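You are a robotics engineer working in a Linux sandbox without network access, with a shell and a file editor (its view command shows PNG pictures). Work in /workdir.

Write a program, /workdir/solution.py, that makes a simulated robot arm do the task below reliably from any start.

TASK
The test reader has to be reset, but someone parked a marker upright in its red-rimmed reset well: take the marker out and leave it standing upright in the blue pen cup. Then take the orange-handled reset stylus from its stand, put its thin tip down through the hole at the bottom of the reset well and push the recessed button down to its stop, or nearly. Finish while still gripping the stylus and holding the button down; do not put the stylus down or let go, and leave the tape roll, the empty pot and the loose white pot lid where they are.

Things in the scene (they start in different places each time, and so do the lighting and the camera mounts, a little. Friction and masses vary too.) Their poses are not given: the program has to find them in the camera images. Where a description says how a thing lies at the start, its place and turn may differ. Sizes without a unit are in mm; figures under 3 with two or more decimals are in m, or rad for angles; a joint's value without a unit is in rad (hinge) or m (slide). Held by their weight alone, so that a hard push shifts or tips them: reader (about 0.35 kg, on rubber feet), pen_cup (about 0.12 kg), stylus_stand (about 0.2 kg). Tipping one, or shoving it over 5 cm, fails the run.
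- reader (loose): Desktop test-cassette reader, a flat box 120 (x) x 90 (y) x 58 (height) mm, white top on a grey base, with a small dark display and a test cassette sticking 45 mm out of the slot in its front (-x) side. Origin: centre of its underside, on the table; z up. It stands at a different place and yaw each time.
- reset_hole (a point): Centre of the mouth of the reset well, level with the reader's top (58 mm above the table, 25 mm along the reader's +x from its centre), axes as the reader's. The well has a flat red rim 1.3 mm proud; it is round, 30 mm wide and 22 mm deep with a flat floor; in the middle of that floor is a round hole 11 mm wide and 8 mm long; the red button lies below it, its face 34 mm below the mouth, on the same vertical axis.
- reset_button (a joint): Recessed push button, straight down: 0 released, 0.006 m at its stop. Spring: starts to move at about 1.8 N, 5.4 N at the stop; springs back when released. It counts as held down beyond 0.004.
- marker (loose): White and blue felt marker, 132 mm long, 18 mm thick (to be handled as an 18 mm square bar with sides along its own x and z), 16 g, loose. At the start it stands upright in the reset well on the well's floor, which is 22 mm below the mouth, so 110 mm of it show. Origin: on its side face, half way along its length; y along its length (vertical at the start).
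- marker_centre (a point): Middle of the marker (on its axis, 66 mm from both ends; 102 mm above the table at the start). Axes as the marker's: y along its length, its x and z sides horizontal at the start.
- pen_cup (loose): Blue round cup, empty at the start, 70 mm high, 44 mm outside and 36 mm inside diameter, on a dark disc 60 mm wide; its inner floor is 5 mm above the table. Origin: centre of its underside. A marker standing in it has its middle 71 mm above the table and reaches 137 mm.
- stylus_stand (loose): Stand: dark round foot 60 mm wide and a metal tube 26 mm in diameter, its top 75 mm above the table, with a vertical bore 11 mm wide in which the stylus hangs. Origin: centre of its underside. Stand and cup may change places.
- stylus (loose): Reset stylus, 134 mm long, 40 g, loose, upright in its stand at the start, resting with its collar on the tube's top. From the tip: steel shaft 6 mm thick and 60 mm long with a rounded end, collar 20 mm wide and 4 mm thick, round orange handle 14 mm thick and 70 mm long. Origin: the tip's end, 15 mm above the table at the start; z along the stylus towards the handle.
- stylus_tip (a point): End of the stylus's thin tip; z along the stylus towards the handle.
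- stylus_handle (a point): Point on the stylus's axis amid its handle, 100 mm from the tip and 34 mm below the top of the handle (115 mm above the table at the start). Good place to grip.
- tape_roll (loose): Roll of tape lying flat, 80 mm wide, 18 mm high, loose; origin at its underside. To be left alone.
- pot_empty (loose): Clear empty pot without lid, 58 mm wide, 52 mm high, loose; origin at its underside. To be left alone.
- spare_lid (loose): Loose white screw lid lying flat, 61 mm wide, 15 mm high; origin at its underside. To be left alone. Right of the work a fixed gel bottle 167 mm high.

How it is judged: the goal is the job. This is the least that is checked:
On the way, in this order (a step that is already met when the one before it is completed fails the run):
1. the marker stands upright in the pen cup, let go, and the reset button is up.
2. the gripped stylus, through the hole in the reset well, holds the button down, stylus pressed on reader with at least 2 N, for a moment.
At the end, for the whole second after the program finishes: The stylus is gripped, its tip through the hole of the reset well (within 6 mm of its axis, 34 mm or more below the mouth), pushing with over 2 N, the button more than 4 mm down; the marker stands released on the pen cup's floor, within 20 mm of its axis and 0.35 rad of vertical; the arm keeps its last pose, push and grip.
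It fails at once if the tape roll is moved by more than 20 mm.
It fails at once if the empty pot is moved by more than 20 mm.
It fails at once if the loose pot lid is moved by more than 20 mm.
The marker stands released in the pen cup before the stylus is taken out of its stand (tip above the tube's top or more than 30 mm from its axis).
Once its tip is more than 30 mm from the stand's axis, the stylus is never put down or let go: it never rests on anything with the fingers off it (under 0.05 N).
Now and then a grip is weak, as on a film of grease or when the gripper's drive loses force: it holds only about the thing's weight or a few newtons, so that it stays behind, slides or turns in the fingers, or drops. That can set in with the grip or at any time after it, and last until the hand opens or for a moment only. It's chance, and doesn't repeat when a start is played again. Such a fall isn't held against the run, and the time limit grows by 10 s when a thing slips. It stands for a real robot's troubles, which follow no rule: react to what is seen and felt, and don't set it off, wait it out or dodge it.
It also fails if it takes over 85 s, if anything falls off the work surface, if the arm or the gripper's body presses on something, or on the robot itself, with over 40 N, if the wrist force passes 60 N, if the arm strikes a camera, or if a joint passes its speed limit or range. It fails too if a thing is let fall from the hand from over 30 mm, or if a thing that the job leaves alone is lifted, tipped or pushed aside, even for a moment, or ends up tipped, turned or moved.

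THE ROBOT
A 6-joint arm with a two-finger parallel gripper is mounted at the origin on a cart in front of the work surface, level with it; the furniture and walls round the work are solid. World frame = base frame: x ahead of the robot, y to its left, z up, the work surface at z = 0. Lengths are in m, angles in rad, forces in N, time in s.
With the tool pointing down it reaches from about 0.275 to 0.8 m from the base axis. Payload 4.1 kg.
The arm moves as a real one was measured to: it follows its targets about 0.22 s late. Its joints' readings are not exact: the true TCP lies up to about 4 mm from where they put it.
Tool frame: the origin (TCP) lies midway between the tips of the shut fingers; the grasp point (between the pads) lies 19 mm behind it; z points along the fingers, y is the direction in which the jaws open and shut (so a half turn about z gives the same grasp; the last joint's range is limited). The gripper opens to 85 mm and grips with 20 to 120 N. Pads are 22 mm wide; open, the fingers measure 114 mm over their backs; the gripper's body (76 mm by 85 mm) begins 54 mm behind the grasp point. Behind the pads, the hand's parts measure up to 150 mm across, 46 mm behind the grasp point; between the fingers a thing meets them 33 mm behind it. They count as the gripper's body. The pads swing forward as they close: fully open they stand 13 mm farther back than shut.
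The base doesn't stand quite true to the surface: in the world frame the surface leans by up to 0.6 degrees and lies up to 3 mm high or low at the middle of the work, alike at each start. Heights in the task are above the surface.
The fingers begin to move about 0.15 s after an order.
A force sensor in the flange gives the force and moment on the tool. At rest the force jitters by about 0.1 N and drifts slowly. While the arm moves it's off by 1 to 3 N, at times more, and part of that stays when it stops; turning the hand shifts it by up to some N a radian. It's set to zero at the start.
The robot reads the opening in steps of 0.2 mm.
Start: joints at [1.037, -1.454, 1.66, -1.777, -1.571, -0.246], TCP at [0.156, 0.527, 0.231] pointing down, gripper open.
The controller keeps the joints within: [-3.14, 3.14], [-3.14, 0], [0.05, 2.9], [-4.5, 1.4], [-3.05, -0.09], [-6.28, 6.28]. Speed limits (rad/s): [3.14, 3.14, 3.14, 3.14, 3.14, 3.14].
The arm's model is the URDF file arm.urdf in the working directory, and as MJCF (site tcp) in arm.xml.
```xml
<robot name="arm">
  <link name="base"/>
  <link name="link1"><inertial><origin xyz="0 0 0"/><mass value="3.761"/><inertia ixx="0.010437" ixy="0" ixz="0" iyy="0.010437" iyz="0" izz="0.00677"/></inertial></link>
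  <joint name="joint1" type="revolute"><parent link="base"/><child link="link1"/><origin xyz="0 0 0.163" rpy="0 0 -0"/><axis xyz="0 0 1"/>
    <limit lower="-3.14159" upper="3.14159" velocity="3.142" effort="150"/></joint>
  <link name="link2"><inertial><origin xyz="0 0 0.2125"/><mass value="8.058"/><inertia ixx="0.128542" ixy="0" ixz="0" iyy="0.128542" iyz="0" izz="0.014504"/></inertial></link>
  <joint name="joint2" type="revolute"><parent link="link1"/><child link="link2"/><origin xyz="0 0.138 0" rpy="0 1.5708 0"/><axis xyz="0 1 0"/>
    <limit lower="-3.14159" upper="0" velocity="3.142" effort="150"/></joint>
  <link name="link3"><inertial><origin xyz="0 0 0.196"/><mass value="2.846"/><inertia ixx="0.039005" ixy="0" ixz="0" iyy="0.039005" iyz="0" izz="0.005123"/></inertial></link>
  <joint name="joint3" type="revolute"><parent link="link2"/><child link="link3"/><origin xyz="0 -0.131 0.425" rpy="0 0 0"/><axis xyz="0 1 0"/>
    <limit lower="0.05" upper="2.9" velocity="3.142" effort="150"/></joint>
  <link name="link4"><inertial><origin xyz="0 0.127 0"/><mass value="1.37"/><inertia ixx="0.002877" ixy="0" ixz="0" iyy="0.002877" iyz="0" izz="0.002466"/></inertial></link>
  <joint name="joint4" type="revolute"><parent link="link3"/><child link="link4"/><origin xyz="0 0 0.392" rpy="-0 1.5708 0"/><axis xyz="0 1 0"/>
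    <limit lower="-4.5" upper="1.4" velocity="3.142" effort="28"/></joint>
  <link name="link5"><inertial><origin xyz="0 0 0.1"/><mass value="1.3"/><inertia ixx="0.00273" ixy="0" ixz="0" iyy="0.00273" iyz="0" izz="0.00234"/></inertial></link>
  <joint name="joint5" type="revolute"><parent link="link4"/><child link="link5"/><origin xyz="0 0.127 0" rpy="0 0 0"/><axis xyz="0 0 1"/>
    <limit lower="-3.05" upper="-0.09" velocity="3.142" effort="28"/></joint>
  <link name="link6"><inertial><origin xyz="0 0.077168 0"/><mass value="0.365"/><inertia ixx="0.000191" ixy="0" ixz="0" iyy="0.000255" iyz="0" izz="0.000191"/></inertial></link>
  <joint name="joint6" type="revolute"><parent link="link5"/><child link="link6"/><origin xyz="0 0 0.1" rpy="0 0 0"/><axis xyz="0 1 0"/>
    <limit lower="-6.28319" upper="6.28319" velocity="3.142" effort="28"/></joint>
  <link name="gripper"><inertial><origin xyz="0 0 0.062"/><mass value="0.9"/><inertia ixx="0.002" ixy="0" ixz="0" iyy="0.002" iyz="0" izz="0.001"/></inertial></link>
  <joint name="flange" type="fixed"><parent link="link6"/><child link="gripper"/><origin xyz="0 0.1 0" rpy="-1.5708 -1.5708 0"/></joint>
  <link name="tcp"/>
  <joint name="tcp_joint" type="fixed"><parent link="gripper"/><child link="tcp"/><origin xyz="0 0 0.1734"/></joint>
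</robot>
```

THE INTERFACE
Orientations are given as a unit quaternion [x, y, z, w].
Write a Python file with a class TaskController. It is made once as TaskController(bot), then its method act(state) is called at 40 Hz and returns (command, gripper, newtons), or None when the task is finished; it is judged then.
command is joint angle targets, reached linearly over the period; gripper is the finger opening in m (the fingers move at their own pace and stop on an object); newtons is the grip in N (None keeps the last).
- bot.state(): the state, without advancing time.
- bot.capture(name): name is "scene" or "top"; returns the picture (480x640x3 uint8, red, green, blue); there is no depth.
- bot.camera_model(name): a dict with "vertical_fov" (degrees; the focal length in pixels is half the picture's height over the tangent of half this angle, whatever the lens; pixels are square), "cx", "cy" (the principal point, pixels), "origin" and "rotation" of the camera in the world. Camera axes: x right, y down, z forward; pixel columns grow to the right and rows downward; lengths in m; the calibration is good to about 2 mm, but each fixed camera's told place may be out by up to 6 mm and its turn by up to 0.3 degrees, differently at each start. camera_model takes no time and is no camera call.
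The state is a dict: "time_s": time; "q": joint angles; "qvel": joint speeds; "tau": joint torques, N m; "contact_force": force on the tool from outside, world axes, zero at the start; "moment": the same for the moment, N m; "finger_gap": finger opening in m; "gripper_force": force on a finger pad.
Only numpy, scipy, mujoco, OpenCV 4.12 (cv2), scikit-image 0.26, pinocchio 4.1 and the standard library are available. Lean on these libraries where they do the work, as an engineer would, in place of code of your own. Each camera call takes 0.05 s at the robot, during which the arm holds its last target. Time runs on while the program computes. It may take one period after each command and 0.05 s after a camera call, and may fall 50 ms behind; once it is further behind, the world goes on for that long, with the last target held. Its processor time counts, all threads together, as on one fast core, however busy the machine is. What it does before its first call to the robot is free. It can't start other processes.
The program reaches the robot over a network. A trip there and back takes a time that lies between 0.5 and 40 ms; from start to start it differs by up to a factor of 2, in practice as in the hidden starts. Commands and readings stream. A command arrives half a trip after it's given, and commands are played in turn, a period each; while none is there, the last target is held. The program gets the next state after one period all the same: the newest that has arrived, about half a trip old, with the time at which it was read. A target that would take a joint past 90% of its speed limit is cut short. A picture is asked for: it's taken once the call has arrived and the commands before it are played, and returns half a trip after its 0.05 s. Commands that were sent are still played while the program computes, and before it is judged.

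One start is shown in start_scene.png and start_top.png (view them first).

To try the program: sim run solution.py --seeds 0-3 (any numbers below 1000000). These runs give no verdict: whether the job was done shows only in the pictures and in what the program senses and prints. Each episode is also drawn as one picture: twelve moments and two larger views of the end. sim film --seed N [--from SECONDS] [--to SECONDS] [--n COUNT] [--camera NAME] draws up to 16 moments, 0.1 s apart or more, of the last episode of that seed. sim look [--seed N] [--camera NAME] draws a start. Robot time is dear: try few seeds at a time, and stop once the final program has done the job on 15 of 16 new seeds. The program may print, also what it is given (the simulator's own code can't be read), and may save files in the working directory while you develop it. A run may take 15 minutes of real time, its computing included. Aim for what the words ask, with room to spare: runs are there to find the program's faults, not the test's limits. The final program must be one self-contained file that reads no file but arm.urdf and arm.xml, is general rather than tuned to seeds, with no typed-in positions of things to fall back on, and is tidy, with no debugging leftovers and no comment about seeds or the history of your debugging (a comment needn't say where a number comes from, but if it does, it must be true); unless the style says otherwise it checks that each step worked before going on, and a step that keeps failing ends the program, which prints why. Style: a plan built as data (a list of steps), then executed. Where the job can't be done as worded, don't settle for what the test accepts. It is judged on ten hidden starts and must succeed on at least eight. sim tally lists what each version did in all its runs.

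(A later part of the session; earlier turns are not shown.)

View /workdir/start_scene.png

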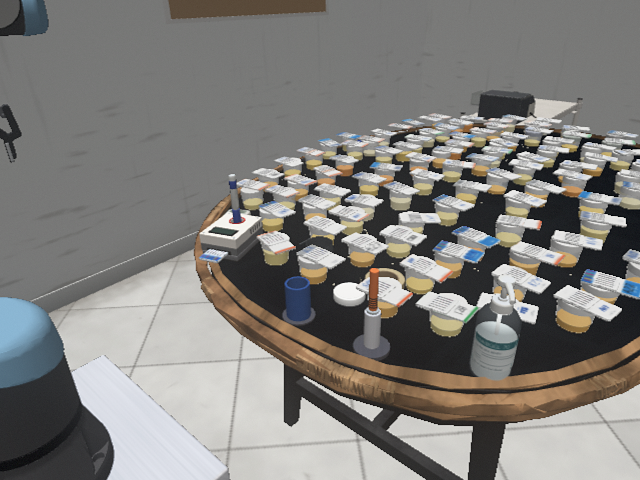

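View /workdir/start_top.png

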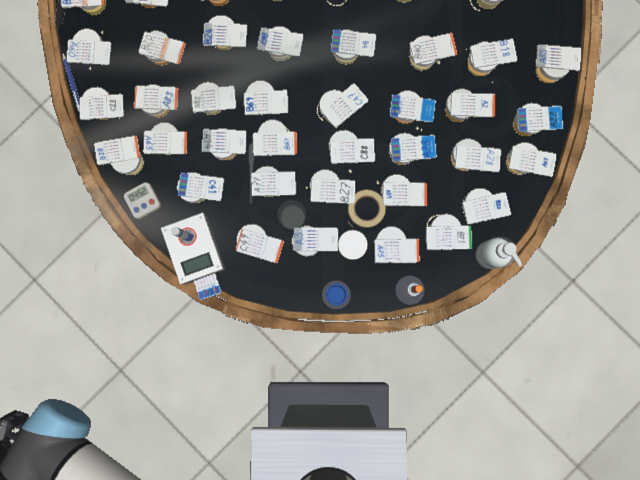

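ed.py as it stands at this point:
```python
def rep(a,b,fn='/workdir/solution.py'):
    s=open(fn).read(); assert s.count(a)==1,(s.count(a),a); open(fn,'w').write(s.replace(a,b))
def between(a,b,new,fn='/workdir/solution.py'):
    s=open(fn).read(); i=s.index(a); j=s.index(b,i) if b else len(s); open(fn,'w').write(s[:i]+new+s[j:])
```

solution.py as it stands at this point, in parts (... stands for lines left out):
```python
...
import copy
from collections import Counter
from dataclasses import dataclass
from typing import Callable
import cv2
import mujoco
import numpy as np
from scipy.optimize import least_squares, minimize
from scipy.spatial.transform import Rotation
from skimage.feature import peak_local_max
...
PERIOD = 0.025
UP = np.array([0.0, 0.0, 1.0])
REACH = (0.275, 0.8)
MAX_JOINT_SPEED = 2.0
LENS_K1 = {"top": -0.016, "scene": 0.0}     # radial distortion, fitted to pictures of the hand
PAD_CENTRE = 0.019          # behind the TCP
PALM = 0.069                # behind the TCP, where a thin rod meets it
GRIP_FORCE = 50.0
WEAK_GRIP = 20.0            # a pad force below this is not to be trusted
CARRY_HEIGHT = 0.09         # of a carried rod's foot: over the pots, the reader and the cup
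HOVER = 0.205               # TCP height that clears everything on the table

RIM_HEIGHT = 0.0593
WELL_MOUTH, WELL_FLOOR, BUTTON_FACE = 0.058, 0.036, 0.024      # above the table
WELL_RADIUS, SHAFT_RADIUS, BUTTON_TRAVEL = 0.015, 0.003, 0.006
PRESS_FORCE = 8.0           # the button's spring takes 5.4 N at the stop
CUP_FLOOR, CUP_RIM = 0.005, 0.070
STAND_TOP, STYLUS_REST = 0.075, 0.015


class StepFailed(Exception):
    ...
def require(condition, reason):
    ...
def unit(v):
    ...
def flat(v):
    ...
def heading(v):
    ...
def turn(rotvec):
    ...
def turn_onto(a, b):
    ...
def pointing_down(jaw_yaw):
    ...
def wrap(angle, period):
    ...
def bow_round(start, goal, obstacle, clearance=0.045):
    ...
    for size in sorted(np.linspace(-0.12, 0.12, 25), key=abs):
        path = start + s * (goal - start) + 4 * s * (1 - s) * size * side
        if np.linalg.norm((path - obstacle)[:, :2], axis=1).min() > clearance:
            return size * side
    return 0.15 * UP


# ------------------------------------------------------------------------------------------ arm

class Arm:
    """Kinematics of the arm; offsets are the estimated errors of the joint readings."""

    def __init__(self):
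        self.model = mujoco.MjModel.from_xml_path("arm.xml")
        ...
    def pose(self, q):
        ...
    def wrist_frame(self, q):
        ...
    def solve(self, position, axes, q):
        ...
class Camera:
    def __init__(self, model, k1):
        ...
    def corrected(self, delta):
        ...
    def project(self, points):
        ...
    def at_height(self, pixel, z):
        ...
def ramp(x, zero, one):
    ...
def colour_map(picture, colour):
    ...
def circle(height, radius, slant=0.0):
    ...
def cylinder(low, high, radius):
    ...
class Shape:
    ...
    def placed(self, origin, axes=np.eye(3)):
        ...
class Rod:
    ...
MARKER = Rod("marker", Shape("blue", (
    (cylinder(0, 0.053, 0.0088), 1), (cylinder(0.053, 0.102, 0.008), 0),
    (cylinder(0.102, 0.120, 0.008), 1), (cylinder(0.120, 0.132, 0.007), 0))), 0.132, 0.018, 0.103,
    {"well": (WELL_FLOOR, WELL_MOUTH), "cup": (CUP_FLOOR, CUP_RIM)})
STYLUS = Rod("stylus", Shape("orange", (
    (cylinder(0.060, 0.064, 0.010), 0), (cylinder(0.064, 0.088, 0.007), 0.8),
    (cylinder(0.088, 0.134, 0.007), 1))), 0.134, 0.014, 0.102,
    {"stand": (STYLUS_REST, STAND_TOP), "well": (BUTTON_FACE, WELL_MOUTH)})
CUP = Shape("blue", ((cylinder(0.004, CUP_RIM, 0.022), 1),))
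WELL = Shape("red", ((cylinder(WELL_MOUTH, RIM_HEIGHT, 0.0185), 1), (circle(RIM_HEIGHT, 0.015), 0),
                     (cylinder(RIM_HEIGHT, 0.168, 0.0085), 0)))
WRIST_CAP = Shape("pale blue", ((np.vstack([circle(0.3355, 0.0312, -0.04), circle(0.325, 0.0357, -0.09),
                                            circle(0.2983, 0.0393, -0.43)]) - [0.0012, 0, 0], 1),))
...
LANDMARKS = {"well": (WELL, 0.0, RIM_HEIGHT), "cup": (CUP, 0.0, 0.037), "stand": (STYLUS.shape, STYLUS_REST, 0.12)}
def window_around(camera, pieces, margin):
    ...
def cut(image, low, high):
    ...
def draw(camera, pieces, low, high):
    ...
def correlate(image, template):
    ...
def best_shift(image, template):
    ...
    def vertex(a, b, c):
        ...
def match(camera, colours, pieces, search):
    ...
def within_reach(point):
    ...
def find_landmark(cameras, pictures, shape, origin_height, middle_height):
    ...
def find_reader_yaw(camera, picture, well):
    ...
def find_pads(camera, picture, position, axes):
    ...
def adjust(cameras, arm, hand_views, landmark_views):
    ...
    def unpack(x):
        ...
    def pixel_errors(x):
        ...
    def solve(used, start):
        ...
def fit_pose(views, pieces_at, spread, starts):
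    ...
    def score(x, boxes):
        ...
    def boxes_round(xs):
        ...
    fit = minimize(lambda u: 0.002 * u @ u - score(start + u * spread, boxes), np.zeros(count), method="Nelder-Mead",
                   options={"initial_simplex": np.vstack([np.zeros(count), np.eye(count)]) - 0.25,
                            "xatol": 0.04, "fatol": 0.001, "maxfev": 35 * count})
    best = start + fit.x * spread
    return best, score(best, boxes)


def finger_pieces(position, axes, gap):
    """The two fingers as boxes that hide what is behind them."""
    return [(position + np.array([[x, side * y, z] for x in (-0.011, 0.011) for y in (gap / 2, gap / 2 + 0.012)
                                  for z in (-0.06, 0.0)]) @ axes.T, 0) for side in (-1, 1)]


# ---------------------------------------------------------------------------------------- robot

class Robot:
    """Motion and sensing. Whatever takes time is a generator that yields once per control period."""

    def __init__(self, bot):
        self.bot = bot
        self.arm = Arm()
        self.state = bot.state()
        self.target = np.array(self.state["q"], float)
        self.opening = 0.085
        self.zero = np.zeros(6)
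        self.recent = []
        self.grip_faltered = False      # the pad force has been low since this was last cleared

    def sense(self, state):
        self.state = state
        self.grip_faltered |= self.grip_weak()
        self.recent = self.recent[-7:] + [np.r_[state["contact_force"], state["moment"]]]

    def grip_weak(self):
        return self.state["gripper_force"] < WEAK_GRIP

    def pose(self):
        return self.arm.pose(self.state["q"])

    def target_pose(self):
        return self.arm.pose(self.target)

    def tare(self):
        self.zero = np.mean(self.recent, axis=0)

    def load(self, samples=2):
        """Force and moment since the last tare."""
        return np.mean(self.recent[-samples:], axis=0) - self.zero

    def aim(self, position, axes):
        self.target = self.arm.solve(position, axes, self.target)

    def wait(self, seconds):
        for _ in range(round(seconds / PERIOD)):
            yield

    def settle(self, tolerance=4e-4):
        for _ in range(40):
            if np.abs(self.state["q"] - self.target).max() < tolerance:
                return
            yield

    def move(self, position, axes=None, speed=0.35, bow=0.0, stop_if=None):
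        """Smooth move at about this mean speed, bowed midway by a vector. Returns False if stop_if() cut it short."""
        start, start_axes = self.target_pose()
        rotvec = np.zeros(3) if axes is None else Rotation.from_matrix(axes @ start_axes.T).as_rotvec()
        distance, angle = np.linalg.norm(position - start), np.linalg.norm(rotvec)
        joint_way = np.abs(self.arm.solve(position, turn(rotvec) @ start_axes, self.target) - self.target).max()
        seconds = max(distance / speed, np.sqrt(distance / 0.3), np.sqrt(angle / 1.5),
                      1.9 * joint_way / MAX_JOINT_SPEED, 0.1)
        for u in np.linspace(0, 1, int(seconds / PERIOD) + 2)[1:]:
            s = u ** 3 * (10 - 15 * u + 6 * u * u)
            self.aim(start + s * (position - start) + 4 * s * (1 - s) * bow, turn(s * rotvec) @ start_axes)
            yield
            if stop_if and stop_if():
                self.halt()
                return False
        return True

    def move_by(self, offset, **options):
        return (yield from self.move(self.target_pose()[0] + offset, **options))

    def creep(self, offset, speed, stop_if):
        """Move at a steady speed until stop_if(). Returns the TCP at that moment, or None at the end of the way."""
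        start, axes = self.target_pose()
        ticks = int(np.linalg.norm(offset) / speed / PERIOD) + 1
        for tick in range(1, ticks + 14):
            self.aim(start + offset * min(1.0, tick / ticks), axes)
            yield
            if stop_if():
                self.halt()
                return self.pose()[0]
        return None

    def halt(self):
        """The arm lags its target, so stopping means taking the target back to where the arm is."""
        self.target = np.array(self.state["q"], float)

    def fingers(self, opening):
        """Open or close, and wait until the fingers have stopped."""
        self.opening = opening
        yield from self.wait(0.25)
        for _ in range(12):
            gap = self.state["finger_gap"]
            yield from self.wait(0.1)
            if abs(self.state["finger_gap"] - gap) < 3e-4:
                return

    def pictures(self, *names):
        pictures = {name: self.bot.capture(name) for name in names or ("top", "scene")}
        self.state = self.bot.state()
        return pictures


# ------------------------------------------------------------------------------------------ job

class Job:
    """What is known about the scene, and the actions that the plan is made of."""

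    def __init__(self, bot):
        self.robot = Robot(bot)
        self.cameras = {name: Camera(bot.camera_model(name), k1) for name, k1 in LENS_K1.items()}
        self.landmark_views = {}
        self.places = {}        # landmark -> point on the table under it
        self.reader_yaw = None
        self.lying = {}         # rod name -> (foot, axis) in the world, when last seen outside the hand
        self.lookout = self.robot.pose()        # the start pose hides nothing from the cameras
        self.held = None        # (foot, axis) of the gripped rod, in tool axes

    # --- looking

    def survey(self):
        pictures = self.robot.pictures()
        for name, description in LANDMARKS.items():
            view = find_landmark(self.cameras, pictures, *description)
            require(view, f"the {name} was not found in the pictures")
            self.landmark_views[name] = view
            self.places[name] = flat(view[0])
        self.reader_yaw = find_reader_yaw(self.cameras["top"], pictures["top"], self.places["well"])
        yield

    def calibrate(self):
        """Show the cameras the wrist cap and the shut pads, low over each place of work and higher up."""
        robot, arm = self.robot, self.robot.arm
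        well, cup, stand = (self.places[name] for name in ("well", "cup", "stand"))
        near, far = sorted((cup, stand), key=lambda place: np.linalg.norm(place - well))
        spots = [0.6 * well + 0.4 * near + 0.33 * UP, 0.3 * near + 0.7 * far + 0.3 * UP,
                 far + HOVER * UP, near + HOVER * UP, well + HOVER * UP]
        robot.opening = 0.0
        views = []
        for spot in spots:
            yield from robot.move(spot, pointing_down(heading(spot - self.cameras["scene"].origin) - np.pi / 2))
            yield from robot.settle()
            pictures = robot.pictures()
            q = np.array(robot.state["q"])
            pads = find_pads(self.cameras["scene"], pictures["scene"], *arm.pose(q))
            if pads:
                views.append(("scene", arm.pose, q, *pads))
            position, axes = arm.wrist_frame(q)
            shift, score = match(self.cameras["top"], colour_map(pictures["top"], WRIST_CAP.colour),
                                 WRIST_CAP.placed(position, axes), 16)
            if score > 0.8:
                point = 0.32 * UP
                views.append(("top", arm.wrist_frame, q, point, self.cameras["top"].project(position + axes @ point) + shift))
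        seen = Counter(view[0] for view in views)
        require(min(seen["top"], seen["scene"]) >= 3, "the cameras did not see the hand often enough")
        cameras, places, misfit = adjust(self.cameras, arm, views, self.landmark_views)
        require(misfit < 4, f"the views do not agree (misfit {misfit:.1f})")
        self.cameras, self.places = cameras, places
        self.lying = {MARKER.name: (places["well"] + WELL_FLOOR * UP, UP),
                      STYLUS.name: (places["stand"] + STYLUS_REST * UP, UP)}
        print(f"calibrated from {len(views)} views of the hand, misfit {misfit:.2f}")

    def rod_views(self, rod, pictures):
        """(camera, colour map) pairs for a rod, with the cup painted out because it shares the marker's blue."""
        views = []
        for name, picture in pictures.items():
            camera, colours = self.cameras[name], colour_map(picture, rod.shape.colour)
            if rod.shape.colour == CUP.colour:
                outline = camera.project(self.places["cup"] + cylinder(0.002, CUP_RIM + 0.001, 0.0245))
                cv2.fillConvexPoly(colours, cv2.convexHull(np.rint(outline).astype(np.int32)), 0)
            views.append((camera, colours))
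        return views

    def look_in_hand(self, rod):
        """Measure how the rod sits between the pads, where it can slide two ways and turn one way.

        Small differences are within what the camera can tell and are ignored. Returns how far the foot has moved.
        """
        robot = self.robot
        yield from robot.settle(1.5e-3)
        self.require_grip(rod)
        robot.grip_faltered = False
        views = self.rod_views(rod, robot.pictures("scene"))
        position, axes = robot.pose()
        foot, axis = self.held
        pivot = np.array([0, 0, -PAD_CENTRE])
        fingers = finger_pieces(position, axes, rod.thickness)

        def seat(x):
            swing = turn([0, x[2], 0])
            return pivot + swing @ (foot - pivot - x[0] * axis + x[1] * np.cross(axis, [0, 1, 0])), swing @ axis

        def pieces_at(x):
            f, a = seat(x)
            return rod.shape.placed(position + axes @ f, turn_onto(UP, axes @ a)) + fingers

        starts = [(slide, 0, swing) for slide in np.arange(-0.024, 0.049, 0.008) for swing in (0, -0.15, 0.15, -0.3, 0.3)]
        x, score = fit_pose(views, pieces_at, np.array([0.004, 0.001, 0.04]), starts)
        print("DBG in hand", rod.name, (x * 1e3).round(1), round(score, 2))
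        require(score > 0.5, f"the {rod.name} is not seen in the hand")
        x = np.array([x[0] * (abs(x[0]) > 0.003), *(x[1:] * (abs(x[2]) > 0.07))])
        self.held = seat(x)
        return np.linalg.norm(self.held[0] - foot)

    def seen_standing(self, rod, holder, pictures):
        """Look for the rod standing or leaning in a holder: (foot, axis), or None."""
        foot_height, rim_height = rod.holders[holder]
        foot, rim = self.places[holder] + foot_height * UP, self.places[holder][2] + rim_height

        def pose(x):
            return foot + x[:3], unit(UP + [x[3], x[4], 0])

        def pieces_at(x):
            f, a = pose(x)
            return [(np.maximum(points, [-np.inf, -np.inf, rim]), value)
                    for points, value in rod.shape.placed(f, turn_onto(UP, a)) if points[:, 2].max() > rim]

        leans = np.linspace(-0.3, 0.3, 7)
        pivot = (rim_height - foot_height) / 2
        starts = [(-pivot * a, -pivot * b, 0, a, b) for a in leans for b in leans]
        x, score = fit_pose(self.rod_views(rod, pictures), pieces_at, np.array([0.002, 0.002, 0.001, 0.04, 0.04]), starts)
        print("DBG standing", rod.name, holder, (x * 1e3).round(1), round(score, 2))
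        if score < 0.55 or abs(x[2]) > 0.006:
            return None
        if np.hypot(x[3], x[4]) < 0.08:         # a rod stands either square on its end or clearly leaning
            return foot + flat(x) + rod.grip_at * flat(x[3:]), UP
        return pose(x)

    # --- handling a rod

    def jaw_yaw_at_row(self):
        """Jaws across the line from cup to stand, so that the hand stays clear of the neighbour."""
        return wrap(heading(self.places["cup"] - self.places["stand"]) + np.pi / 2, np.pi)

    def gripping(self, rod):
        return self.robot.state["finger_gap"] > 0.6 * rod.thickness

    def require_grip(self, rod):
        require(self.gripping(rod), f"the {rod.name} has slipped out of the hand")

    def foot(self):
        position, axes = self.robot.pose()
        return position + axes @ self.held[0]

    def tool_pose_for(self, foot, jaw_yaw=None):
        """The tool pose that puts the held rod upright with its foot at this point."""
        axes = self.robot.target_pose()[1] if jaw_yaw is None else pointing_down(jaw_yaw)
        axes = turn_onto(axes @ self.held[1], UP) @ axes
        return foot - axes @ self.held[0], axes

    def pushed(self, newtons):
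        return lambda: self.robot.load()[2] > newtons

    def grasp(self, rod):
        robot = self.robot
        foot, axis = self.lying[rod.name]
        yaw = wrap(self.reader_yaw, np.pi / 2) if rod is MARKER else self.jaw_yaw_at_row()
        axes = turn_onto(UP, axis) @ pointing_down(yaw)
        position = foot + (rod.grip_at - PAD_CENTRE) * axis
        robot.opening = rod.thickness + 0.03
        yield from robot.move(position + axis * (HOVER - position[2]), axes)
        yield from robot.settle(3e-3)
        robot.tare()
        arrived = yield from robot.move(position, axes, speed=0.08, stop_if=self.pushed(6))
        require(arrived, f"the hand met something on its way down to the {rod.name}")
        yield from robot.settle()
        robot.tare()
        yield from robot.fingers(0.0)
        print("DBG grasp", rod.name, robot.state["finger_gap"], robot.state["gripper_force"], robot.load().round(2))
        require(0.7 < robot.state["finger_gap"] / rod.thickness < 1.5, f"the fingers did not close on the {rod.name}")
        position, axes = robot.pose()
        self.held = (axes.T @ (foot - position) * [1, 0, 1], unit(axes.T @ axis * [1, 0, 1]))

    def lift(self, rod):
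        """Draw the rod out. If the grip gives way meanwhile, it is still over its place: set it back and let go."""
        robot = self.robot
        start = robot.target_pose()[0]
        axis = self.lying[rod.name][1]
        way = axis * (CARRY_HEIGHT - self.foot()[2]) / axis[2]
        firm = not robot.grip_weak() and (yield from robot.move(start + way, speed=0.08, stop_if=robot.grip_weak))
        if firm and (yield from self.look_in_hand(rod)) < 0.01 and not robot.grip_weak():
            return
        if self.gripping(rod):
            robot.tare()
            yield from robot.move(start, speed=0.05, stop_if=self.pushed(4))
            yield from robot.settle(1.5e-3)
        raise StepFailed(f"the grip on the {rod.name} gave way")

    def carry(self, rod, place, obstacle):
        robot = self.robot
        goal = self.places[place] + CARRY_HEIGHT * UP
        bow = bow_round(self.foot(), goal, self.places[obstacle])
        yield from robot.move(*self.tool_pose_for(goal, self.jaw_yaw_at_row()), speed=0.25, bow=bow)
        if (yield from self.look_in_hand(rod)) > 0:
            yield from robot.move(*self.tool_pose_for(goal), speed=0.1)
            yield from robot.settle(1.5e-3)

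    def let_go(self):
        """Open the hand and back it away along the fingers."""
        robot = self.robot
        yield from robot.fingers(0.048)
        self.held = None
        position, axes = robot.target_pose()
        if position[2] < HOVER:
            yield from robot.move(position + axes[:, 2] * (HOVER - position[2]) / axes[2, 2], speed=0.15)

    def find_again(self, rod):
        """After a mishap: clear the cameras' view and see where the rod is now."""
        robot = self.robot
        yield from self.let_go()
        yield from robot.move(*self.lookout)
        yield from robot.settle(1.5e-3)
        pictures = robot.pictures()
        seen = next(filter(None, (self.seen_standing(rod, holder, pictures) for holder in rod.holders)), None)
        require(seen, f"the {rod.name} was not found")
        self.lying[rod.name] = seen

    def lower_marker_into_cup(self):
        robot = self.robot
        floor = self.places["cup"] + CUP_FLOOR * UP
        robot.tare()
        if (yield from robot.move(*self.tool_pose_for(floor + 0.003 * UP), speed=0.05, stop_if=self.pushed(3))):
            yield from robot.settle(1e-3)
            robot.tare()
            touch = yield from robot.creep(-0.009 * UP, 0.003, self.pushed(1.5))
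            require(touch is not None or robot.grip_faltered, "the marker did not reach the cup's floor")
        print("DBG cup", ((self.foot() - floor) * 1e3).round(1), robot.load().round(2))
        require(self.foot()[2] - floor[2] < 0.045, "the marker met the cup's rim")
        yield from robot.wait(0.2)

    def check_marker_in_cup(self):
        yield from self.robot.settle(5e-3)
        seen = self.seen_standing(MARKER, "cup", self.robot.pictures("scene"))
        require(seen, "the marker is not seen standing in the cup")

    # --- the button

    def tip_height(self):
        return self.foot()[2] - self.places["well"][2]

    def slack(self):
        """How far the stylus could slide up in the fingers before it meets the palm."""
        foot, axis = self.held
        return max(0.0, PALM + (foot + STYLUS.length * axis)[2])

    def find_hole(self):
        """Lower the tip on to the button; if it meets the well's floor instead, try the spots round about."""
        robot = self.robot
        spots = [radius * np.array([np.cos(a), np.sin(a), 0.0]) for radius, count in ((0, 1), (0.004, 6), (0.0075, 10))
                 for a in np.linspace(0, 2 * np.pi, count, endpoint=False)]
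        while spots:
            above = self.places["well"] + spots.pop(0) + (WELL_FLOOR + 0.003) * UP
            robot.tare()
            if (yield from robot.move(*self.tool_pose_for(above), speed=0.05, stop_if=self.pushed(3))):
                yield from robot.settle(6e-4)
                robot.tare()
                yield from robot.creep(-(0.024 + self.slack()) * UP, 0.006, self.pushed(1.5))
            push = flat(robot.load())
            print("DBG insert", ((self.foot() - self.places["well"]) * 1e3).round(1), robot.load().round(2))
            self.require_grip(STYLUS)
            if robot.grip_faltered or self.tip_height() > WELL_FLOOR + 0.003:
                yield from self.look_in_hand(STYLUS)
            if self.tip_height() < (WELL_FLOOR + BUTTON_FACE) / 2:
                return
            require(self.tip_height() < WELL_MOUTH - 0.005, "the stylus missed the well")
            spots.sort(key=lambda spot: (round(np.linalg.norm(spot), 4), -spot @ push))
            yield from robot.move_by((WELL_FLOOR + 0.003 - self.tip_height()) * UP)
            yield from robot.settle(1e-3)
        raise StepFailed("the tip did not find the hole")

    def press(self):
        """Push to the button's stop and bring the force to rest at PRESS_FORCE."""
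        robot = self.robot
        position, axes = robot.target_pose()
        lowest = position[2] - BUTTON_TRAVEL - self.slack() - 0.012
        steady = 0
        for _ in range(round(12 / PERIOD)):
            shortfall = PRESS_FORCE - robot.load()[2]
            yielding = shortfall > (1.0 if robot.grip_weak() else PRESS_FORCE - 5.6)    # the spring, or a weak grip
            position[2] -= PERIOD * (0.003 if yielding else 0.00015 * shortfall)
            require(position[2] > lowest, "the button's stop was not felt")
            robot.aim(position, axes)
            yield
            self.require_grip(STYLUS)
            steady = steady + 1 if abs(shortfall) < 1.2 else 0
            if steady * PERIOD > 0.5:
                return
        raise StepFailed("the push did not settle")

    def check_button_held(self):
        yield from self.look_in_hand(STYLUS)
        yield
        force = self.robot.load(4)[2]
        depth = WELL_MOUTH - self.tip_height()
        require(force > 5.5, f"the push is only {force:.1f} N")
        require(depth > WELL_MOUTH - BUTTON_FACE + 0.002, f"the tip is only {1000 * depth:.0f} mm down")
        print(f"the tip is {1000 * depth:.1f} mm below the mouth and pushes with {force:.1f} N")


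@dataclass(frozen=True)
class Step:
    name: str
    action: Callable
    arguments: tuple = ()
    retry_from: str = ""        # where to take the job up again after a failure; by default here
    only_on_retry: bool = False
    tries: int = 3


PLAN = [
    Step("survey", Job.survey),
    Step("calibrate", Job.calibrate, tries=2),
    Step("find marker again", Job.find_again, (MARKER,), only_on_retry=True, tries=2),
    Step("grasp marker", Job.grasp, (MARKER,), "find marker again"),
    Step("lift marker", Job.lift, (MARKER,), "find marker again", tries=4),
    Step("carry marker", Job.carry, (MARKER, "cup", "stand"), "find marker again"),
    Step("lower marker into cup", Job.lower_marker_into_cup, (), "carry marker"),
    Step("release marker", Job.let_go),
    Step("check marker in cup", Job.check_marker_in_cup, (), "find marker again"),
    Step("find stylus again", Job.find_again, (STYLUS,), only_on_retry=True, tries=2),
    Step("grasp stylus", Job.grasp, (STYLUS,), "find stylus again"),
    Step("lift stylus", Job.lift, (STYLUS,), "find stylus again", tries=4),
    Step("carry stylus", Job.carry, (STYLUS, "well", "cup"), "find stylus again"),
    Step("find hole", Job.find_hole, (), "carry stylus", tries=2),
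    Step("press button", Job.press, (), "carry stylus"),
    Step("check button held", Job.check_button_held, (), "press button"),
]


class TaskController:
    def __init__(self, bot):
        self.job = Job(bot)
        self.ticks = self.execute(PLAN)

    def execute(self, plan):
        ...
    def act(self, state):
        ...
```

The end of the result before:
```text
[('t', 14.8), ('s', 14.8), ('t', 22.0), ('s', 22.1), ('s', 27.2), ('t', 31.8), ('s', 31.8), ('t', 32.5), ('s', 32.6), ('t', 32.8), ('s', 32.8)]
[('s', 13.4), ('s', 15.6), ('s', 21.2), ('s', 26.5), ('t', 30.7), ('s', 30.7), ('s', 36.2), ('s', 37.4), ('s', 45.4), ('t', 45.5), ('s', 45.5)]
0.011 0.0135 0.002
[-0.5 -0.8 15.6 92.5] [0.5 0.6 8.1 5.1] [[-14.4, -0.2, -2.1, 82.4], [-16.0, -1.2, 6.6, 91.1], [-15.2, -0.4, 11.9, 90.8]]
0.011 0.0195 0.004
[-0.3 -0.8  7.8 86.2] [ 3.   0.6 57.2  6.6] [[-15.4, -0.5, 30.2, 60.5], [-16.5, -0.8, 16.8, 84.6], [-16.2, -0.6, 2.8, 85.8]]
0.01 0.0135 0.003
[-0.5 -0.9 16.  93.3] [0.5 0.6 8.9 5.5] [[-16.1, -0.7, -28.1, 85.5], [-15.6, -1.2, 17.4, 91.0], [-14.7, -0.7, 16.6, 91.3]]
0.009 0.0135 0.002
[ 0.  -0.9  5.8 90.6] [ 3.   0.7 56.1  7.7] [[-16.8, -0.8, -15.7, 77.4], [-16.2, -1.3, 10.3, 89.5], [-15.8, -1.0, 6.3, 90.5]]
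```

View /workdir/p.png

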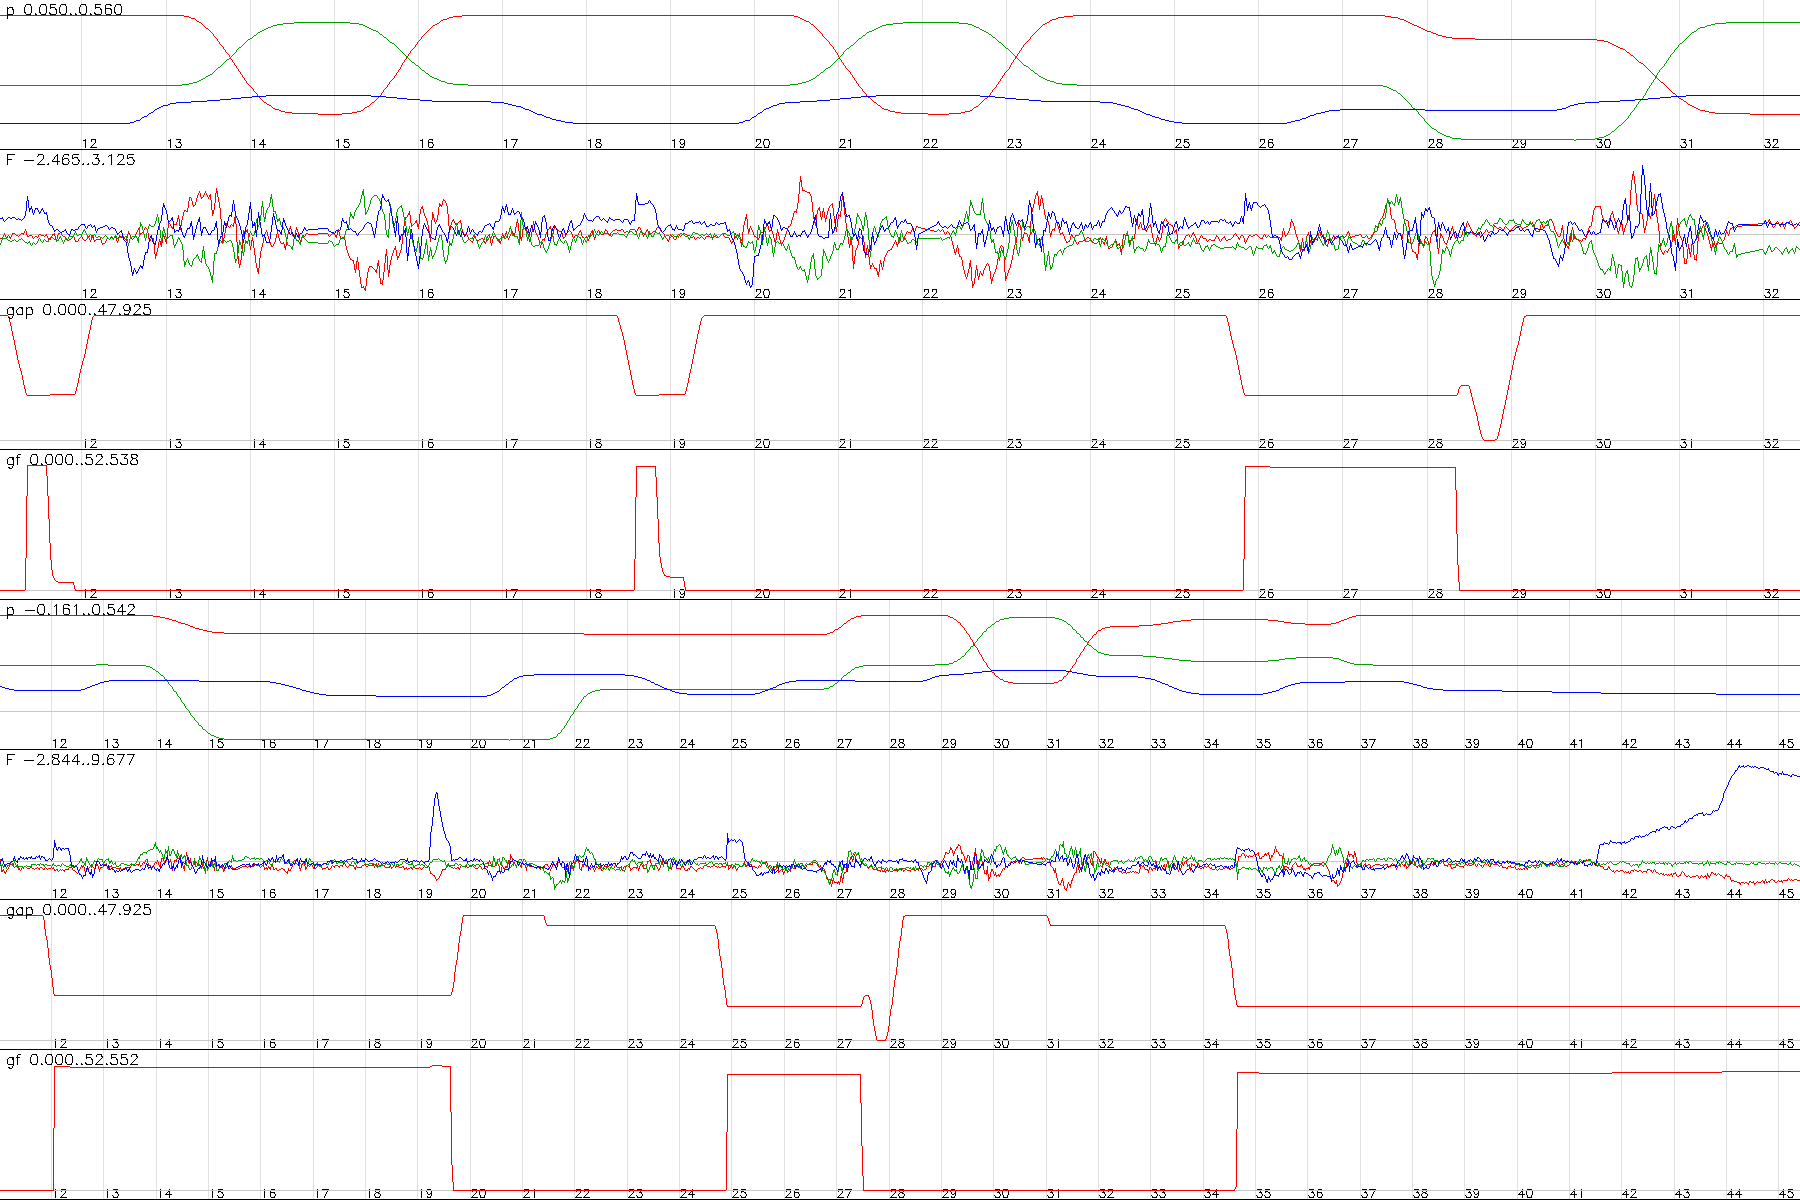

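```bash
cd /workdir; sed -i '/print("DBG/d' solution.py; python3 - <<'E'
from ed import *
between('def finger_pieces','# ----------------------------------------------------------------------------------------','''def near_finger(camera, position, axes, gap):
    """The finger on the camera's side as two colourless boxes, drawn towards the camera so that they hide the rod."""
    side = np.sign((camera.origin - position) @ axes[:, 1])
    pieces = []
    for half_width, inset, extent in ((0.0105, 0.0, (-0.0375, 0.0)), (0.0135, 0.0025, (-0.075, -0.0375))):
        box = [[x, side * (gap / 2 + y), z] for x in (-half_width, half_width) for y in (inset, 0.014) for z in extent]
        pieces.append(((position + np.array(box) @ axes.T + camera.origin) / 2, 0))
    return pieces


''')
rep("fingers = finger_pieces(position, axes, rod.thickness)",'finger = near_finger(self.cameras["scene"], position, axes, rod.thickness)')
rep("turn_onto(UP, axes @ a)) + fingers","turn_onto(UP, axes @ a)) + finger")
between('        starts = [(slide, 0, swing)','        require(score > 0.5','''        spread = np.array([0.004, 0.001, 0.04])
        x, score = fit_pose(views, pieces_at, spread, [(0, 0, 0)])
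        if score < 0.88:
            starts = [(slide, 0, swing) for slide in np.arange(-0.042, 0.049, 0.006) for swing in np.linspace(-0.3, 0.3, 5)]
            far_x, far_score = fit_pose(views, pieces_at, spread, starts)
            if far_score > score + 0.08:
                x, score = far_x, far_score
''')
rep('''        x = np.array([x[0] * (abs(x[0]) > 0.003), *(x[1:] * (abs(x[2]) > 0.07))])
        self.held = seat(x)
''','''        slid, turned = abs(x[0]) > 0.004, abs(x[2]) > 0.08
        self.held = seat(x * [slid, turned, turned])
''')
rep('''    def survey(self):
        pictures = self.robot.pictures()
''','''    def clear_view(self):
        """Both pictures, with the arm out of the way."""
        yield from self.robot.move(*self.lookout)
        yield from self.robot.settle(1.5e-3)
        return self.robot.pictures()

    def survey(self):
        pictures = yield from self.clear_view()
''')
rep('''self.places["well"])
        yield

''','''self.places["well"])

''')
between('    def find_again','    def lower_marker','''    def find_again(self, rod, holders):
        """After a mishap: see whether the reader or the cup was nudged, and in which holder the rod now stands."""
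        yield from self.let_go()
        pictures = yield from self.clear_view()
        top = self.cameras["top"]
        for name in ("well", "cup"):
            shape, _, height = LANDMARKS[name]
            middle = self.places[name] + height * UP
            shift, score = match(top, colour_map(pictures["top"], shape.colour), shape.placed(self.places[name]), 20)
            if score > 0.7 and np.linalg.norm(shift) > 1.2:
                self.places[name] = top.at_height(top.project(middle) + shift, middle[2]) - height * UP
        seen = next(filter(None, (self.seen_standing(rod, holder, pictures) for holder in holders)), None)
        require(seen, f"the {rod.name} is not standing in the {' or the '.join(holders)}, where it could be gripped")
        self.lying[rod.name] = seen

''')
between('    Step("survey"','class TaskController','''    Step("survey", Job.survey),
    Step("calibrate", Job.calibrate, (), "survey", tries=2),
    Step("find marker again", Job.find_again, (MARKER, ["well"]), only_on_retry=True, tries=2),
    Step("grasp marker", Job.grasp, (MARKER,), "find marker again"),
    Step("lift marker", Job.lift, (MARKER,), "find marker again", tries=5),
    Step("carry marker", Job.carry, (MARKER, "cup", "stand"), "release marker"),
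    Step("lower marker into cup", Job.lower_marker_into_cup, (), "carry marker"),
    Step("release marker", Job.let_go),
    Step("check marker in cup", Job.check_marker_in_cup, (), "find marker again"),
    Step("find stylus again", Job.find_again, (STYLUS, ["stand", "well"]), only_on_retry=True, tries=2),
    Step("grasp stylus", Job.grasp, (STYLUS,), "find stylus again"),
    Step("lift stylus", Job.lift, (STYLUS,), "find stylus again", tries=5),
    Step("carry stylus", Job.carry, (STYLUS, "well", "cup"), "find stylus again"),
    Step("find hole", Job.find_hole, (), "carry stylus"),
    Step("press button", Job.press, (), "carry stylus"),
    Step("check button held", Job.check_button_held, (), "press button"),
]


''')
rep("WELL_RADIUS, SHAFT_RADIUS, BUTTON_TRAVEL = 0.015, 0.003, 0.006","BUTTON_TRAVEL = 0.006")
rep('''        robot.tare()
        yield from robot.fingers(0.0)''','''        yield from robot.fingers(0.0)''')
E
sed -i 's/self\.lying/self.rests/g' solution.py; sed -n '/^class Job/,$p' solution.py
```

```text
class Job:
    """What is known about the scene, and the actions that the plan is made of."""

    def __init__(self, bot):
        self.robot = Robot(bot)
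        self.cameras = {name: Camera(bot.camera_model(name), k1) for name, k1 in LENS_K1.items()}
        self.landmark_views = {}
        self.places = {}        # landmark -> point on the table under it
        self.reader_yaw = None
        self.rests = {}         # rod name -> (foot, axis) in the world, when last seen outside the hand
        self.lookout = self.robot.pose()        # the start pose hides nothing from the cameras
        self.held = None        # (foot, axis) of the gripped rod, in tool axes

    # --- looking

    def clear_view(self):
        """Both pictures, with the arm out of the way."""
        yield from self.robot.move(*self.lookout)
        yield from self.robot.settle(1.5e-3)
        return self.robot.pictures()

    def survey(self):
        pictures = yield from self.clear_view()
        for name, description in LANDMARKS.items():
            view = find_landmark(self.cameras, pictures, *description)
            require(view, f"the {name} was not found in the pictures")
            self.landmark_views[name] = view
            self.places[name] = flat(view[0])
        self.reader_yaw = find_reader_yaw(self.cameras["top"], pictures["top"], self.places["well"])

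    def calibrate(self):
        """Show the cameras the wrist cap and the shut pads, low over each place of work and higher up."""
        robot, arm = self.robot, self.robot.arm
        well, cup, stand = (self.places[name] for name in ("well", "cup", "stand"))
        near, far = sorted((cup, stand), key=lambda place: np.linalg.norm(place - well))
        spots = [0.6 * well + 0.4 * near + 0.33 * UP, 0.3 * near + 0.7 * far + 0.3 * UP,
                 far + HOVER * UP, near + HOVER * UP, well + HOVER * UP]
        robot.opening = 0.0
        views = []
        for spot in spots:
            yield from robot.move(spot, pointing_down(heading(spot - self.cameras["scene"].origin) - np.pi / 2))
            yield from robot.settle()
            pictures = robot.pictures()
            q = np.array(robot.state["q"])
            pads = find_pads(self.cameras["scene"], pictures["scene"], *arm.pose(q))
            if pads:
                views.append(("scene", arm.pose, q, *pads))
            position, axes = arm.wrist_frame(q)
            shift, score = match(self.cameras["top"], colour_map(pictures["top"], WRIST_CAP.colour),
                                 WRIST_CAP.placed(position, axes), 16)
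            if score > 0.8:
                point = 0.32 * UP
                views.append(("top", arm.wrist_frame, q, point, self.cameras["top"].project(position + axes @ point) + shift))
        seen = Counter(view[0] for view in views)
        require(min(seen["top"], seen["scene"]) >= 3, "the cameras did not see the hand often enough")
        cameras, places, misfit = adjust(self.cameras, arm, views, self.landmark_views)
        require(misfit < 4, f"the views do not agree (misfit {misfit:.1f})")
        self.cameras, self.places = cameras, places
        self.rests = {MARKER.name: (places["well"] + WELL_FLOOR * UP, UP),
                      STYLUS.name: (places["stand"] + STYLUS_REST * UP, UP)}
        print(f"calibrated from {len(views)} views of the hand, misfit {misfit:.2f}")

    def rod_views(self, rod, pictures):
        """(camera, colour map) pairs for a rod, with the cup painted out because it shares the marker's blue."""
        views = []
        for name, picture in pictures.items():
            camera, colours = self.cameras[name], colour_map(picture, rod.shape.colour)
            if rod.shape.colour == CUP.colour:
                outline = camera.project(self.places["cup"] + cylinder(0.002, CUP_RIM + 0.001, 0.0245))
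                cv2.fillConvexPoly(colours, cv2.convexHull(np.rint(outline).astype(np.int32)), 0)
            views.append((camera, colours))
        return views

    def look_in_hand(self, rod):
        """Measure how the rod sits between the pads, where it can slide two ways and turn one way.

        Small differences are within what the camera can tell and are ignored. Returns how far the foot has moved.
        """
        robot = self.robot
        yield from robot.settle(1.5e-3)
        self.require_grip(rod)
        robot.grip_faltered = False
        views = self.rod_views(rod, robot.pictures("scene"))
        position, axes = robot.pose()
        foot, axis = self.held
        pivot = np.array([0, 0, -PAD_CENTRE])
        finger = near_finger(self.cameras["scene"], position, axes, rod.thickness)

        def seat(x):
            swing = turn([0, x[2], 0])
            return pivot + swing @ (foot - pivot - x[0] * axis + x[1] * np.cross(axis, [0, 1, 0])), swing @ axis

        def pieces_at(x):
            f, a = seat(x)
            return rod.shape.placed(position + axes @ f, turn_onto(UP, axes @ a)) + finger

        spread = np.array([0.004, 0.001, 0.04])
        x, score = fit_pose(views, pieces_at, spread, [(0, 0, 0)])
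        if score < 0.88:
            starts = [(slide, 0, swing) for slide in np.arange(-0.042, 0.049, 0.006) for swing in np.linspace(-0.3, 0.3, 5)]
            far_x, far_score = fit_pose(views, pieces_at, spread, starts)
            if far_score > score + 0.08:
                x, score = far_x, far_score
        require(score > 0.5, f"the {rod.name} is not seen in the hand")
        slid, turned = abs(x[0]) > 0.004, abs(x[2]) > 0.08
        self.held = seat(x * [slid, turned, turned])
        return np.linalg.norm(self.held[0] - foot)

    def seen_standing(self, rod, holder, pictures):
        """Look for the rod standing or leaning in a holder: (foot, axis), or None."""
        foot_height, rim_height = rod.holders[holder]
        foot, rim = self.places[holder] + foot_height * UP, self.places[holder][2] + rim_height

        def pose(x):
            return foot + x[:3], unit(UP + [x[3], x[4], 0])

        def pieces_at(x):
            f, a = pose(x)
            return [(np.maximum(points, [-np.inf, -np.inf, rim]), value)
                    for points, value in rod.shape.placed(f, turn_onto(UP, a)) if points[:, 2].max() > rim]

        leans = np.linspace(-0.3, 0.3, 7)
        pivot = (rim_height - foot_height) / 2
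        starts = [(-pivot * a, -pivot * b, 0, a, b) for a in leans for b in leans]
        x, score = fit_pose(self.rod_views(rod, pictures), pieces_at, np.array([0.002, 0.002, 0.001, 0.04, 0.04]), starts)
        if score < 0.55 or abs(x[2]) > 0.006:
            return None
        if np.hypot(x[3], x[4]) < 0.08:         # a rod stands either square on its end or clearly leaning
            return foot + flat(x) + rod.grip_at * flat(x[3:]), UP
        return pose(x)

    # --- handling a rod

    def jaw_yaw_at_row(self):
        """Jaws across the line from cup to stand, so that the hand stays clear of the neighbour."""
        return wrap(heading(self.places["cup"] - self.places["stand"]) + np.pi / 2, np.pi)

    def gripping(self, rod):
        return self.robot.state["finger_gap"] > 0.6 * rod.thickness

    def require_grip(self, rod):
        require(self.gripping(rod), f"the {rod.name} has slipped out of the hand")

    def foot(self):
        position, axes = self.robot.pose()
        return position + axes @ self.held[0]

    def tool_pose_for(self, foot, jaw_yaw=None):
        """The tool pose that puts the held rod upright with its foot at this point."""
        axes = self.robot.target_pose()[1] if jaw_yaw is None else pointing_down(jaw_yaw)
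        axes = turn_onto(axes @ self.held[1], UP) @ axes
        return foot - axes @ self.held[0], axes

    def pushed(self, newtons):
        return lambda: self.robot.load()[2] > newtons

    def grasp(self, rod):
        robot = self.robot
        foot, axis = self.rests[rod.name]
        yaw = wrap(self.reader_yaw, np.pi / 2) if rod is MARKER else self.jaw_yaw_at_row()
        axes = turn_onto(UP, axis) @ pointing_down(yaw)
        position = foot + (rod.grip_at - PAD_CENTRE) * axis
        robot.opening = rod.thickness + 0.03
        yield from robot.move(position + axis * (HOVER - position[2]), axes)
        yield from robot.settle(3e-3)
        robot.tare()
        arrived = yield from robot.move(position, axes, speed=0.08, stop_if=self.pushed(6))
        require(arrived, f"the hand met something on its way down to the {rod.name}")
        yield from robot.settle()
        yield from robot.fingers(0.0)
        require(0.7 < robot.state["finger_gap"] / rod.thickness < 1.5, f"the fingers did not close on the {rod.name}")
        position, axes = robot.pose()
        self.held = (axes.T @ (foot - position) * [1, 0, 1], unit(axes.T @ axis * [1, 0, 1]))

    def lift(self, rod):
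        """Draw the rod out. If the grip gives way meanwhile, it is still over its place: set it back and let go."""
        robot = self.robot
        start = robot.target_pose()[0]
        axis = self.rests[rod.name][1]
        way = axis * (CARRY_HEIGHT - self.foot()[2]) / axis[2]
        firm = not robot.grip_weak() and (yield from robot.move(start + way, speed=0.08, stop_if=robot.grip_weak))
        if firm and (yield from self.look_in_hand(rod)) < 0.01 and not robot.grip_weak():
            return
        if self.gripping(rod):
            robot.tare()
            yield from robot.move(start, speed=0.05, stop_if=self.pushed(4))
            yield from robot.settle(1.5e-3)
        raise StepFailed(f"the grip on the {rod.name} gave way")

    def carry(self, rod, place, obstacle):
        robot = self.robot
        goal = self.places[place] + CARRY_HEIGHT * UP
        bow = bow_round(self.foot(), goal, self.places[obstacle])
        yield from robot.move(*self.tool_pose_for(goal, self.jaw_yaw_at_row()), speed=0.25, bow=bow)
        if (yield from self.look_in_hand(rod)) > 0:
            yield from robot.move(*self.tool_pose_for(goal), speed=0.1)
            yield from robot.settle(1.5e-3)

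    def let_go(self):
        """Open the hand and back it away along the fingers."""
        robot = self.robot
        yield from robot.fingers(0.048)
        self.held = None
        position, axes = robot.target_pose()
        if position[2] < HOVER:
            yield from robot.move(position + axes[:, 2] * (HOVER - position[2]) / axes[2, 2], speed=0.15)

    def find_again(self, rod, holders):
        """After a mishap: see whether the reader or the cup was nudged, and in which holder the rod now stands."""
        yield from self.let_go()
        pictures = yield from self.clear_view()
        top = self.cameras["top"]
        for name in ("well", "cup"):
            shape, _, height = LANDMARKS[name]
            middle = self.places[name] + height * UP
            shift, score = match(top, colour_map(pictures["top"], shape.colour), shape.placed(self.places[name]), 20)
            if score > 0.7 and np.linalg.norm(shift) > 1.2:
                self.places[name] = top.at_height(top.project(middle) + shift, middle[2]) - height * UP
        seen = next(filter(None, (self.seen_standing(rod, holder, pictures) for holder in holders)), None)
        require(seen, f"the {rod.name} is not standing in the {' or the '.join(holders)}, where it could be gripped")
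        self.rests[rod.name] = seen

    def lower_marker_into_cup(self):
        robot = self.robot
        floor = self.places["cup"] + CUP_FLOOR * UP
        robot.tare()
        if (yield from robot.move(*self.tool_pose_for(floor + 0.003 * UP), speed=0.05, stop_if=self.pushed(3))):
            yield from robot.settle(1e-3)
            robot.tare()
            touch = yield from robot.creep(-0.009 * UP, 0.003, self.pushed(1.5))
            require(touch is not None or robot.grip_faltered, "the marker did not reach the cup's floor")
        require(self.foot()[2] - floor[2] < 0.045, "the marker met the cup's rim")
        yield from robot.wait(0.2)

    def check_marker_in_cup(self):
        yield from self.robot.settle(5e-3)
        seen = self.seen_standing(MARKER, "cup", self.robot.pictures("scene"))
        require(seen, "the marker is not seen standing in the cup")

    # --- the button

    def tip_height(self):
        return self.foot()[2] - self.places["well"][2]

    def slack(self):
        """How far the stylus could slide up in the fingers before it meets the palm."""
        foot, axis = self.held
        return max(0.0, PALM + (foot + STYLUS.length * axis)[2])

    def find_hole(self):
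        """Lower the tip on to the button; if it meets the well's floor instead, try the spots round about."""
        robot = self.robot
        spots = [radius * np.array([np.cos(a), np.sin(a), 0.0]) for radius, count in ((0, 1), (0.004, 6), (0.0075, 10))
                 for a in np.linspace(0, 2 * np.pi, count, endpoint=False)]
        while spots:
            above = self.places["well"] + spots.pop(0) + (WELL_FLOOR + 0.003) * UP
            robot.tare()
            if (yield from robot.move(*self.tool_pose_for(above), speed=0.05, stop_if=self.pushed(3))):
                yield from robot.settle(6e-4)
                robot.tare()
                yield from robot.creep(-(0.024 + self.slack()) * UP, 0.006, self.pushed(1.5))
            push = flat(robot.load())
            self.require_grip(STYLUS)
            if robot.grip_faltered or self.tip_height() > WELL_FLOOR + 0.003:
                yield from self.look_in_hand(STYLUS)
            if self.tip_height() < (WELL_FLOOR + BUTTON_FACE) / 2:
                return
            require(self.tip_height() < WELL_MOUTH - 0.005, "the stylus missed the well")
            spots.sort(key=lambda spot: (round(np.linalg.norm(spot), 4), -spot @ push))
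            yield from robot.move_by((WELL_FLOOR + 0.003 - self.tip_height()) * UP)
            yield from robot.settle(1e-3)
        raise StepFailed("the tip did not find the hole")

    def press(self):
        """Push to the button's stop and bring the force to rest at PRESS_FORCE."""
        robot = self.robot
        position, axes = robot.target_pose()
        lowest = position[2] - BUTTON_TRAVEL - self.slack() - 0.012
        steady = 0
        for _ in range(round(12 / PERIOD)):
            shortfall = PRESS_FORCE - robot.load()[2]
            yielding = shortfall > (1.0 if robot.grip_weak() else PRESS_FORCE - 5.6)    # the spring, or a weak grip
            position[2] -= PERIOD * (0.003 if yielding else 0.00015 * shortfall)
            require(position[2] > lowest, "the button's stop was not felt")
            robot.aim(position, axes)
            yield
            self.require_grip(STYLUS)
            steady = steady + 1 if abs(shortfall) < 1.2 else 0
            if steady * PERIOD > 0.5:
                return
        raise StepFailed("the push did not settle")

    def check_button_held(self):
        yield from self.look_in_hand(STYLUS)
        yield
        force = self.robot.load(4)[2]
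        depth = WELL_MOUTH - self.tip_height()
        require(force > 5.5, f"the push is only {force:.1f} N")
        require(depth > WELL_MOUTH - BUTTON_FACE + 0.002, f"the tip is only {1000 * depth:.0f} mm down")
        print(f"the tip is {1000 * depth:.1f} mm below the mouth and pushes with {force:.1f} N")


@dataclass(frozen=True)
class Step:
    name: str
    action: Callable
    arguments: tuple = ()
    retry_from: str = ""        # where to take the job up again after a failure; by default here
    only_on_retry: bool = False
    tries: int = 3


PLAN = [
    Step("survey", Job.survey),
    Step("calibrate", Job.calibrate, (), "survey", tries=2),
    Step("find marker again", Job.find_again, (MARKER, ["well"]), only_on_retry=True, tries=2),
    Step("grasp marker", Job.grasp, (MARKER,), "find marker again"),
    Step("lift marker", Job.lift, (MARKER,), "find marker again", tries=5),
    Step("carry marker", Job.carry, (MARKER, "cup", "stand"), "release marker"),
    Step("lower marker into cup", Job.lower_marker_into_cup, (), "carry marker"),
    Step("release marker", Job.let_go),
    Step("check marker in cup", Job.check_marker_in_cup, (), "find marker again"),
    Step("find stylus again", Job.find_again, (STYLUS, ["stand", "well"]), only_on_retry=True, tries=2),
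    Step("grasp stylus", Job.grasp, (STYLUS,), "find stylus again"),
    Step("lift stylus", Job.lift, (STYLUS,), "find stylus again", tries=5),
    Step("carry stylus", Job.carry, (STYLUS, "well", "cup"), "find stylus again"),
    Step("find hole", Job.find_hole, (), "carry stylus"),
    Step("press button", Job.press, (), "carry stylus"),
    Step("check button held", Job.check_button_held, (), "press button"),
]


class TaskController:
    def __init__(self, bot):
        self.job = Job(bot)
        self.ticks = self.execute(PLAN)

    def execute(self, plan):
        names = [step.name for step in plan]
        failures = Counter()
        index, retrying = 0, False
        while index < len(plan):
            step = plan[index]
            if step.only_on_retry and not retrying:
                index += 1
                continue
            try:
                yield from step.action(self.job, *step.arguments)
                index, retrying = index + 1, False
            except StepFailed as reason:
                failures[step.name] += 1
                print(f"{self.job.robot.state['time_s']:.1f} s: '{step.name}' failed: {reason}")
                if failures[step.name] >= step.tries:
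                    print(f"giving up: '{step.name}' failed {failures[step.name]} times")
                    return
                index, retrying = names.index(step.retry_from or step.name), True
        print("done: the marker is in the cup and the button is held down")

    def act(self, state):
        robot = self.job.robot
        robot.sense(state)
        try:
            next(self.ticks)
        except StopIteration:
            return None
        return robot.target, robot.opening, GRIP_FORCE
```

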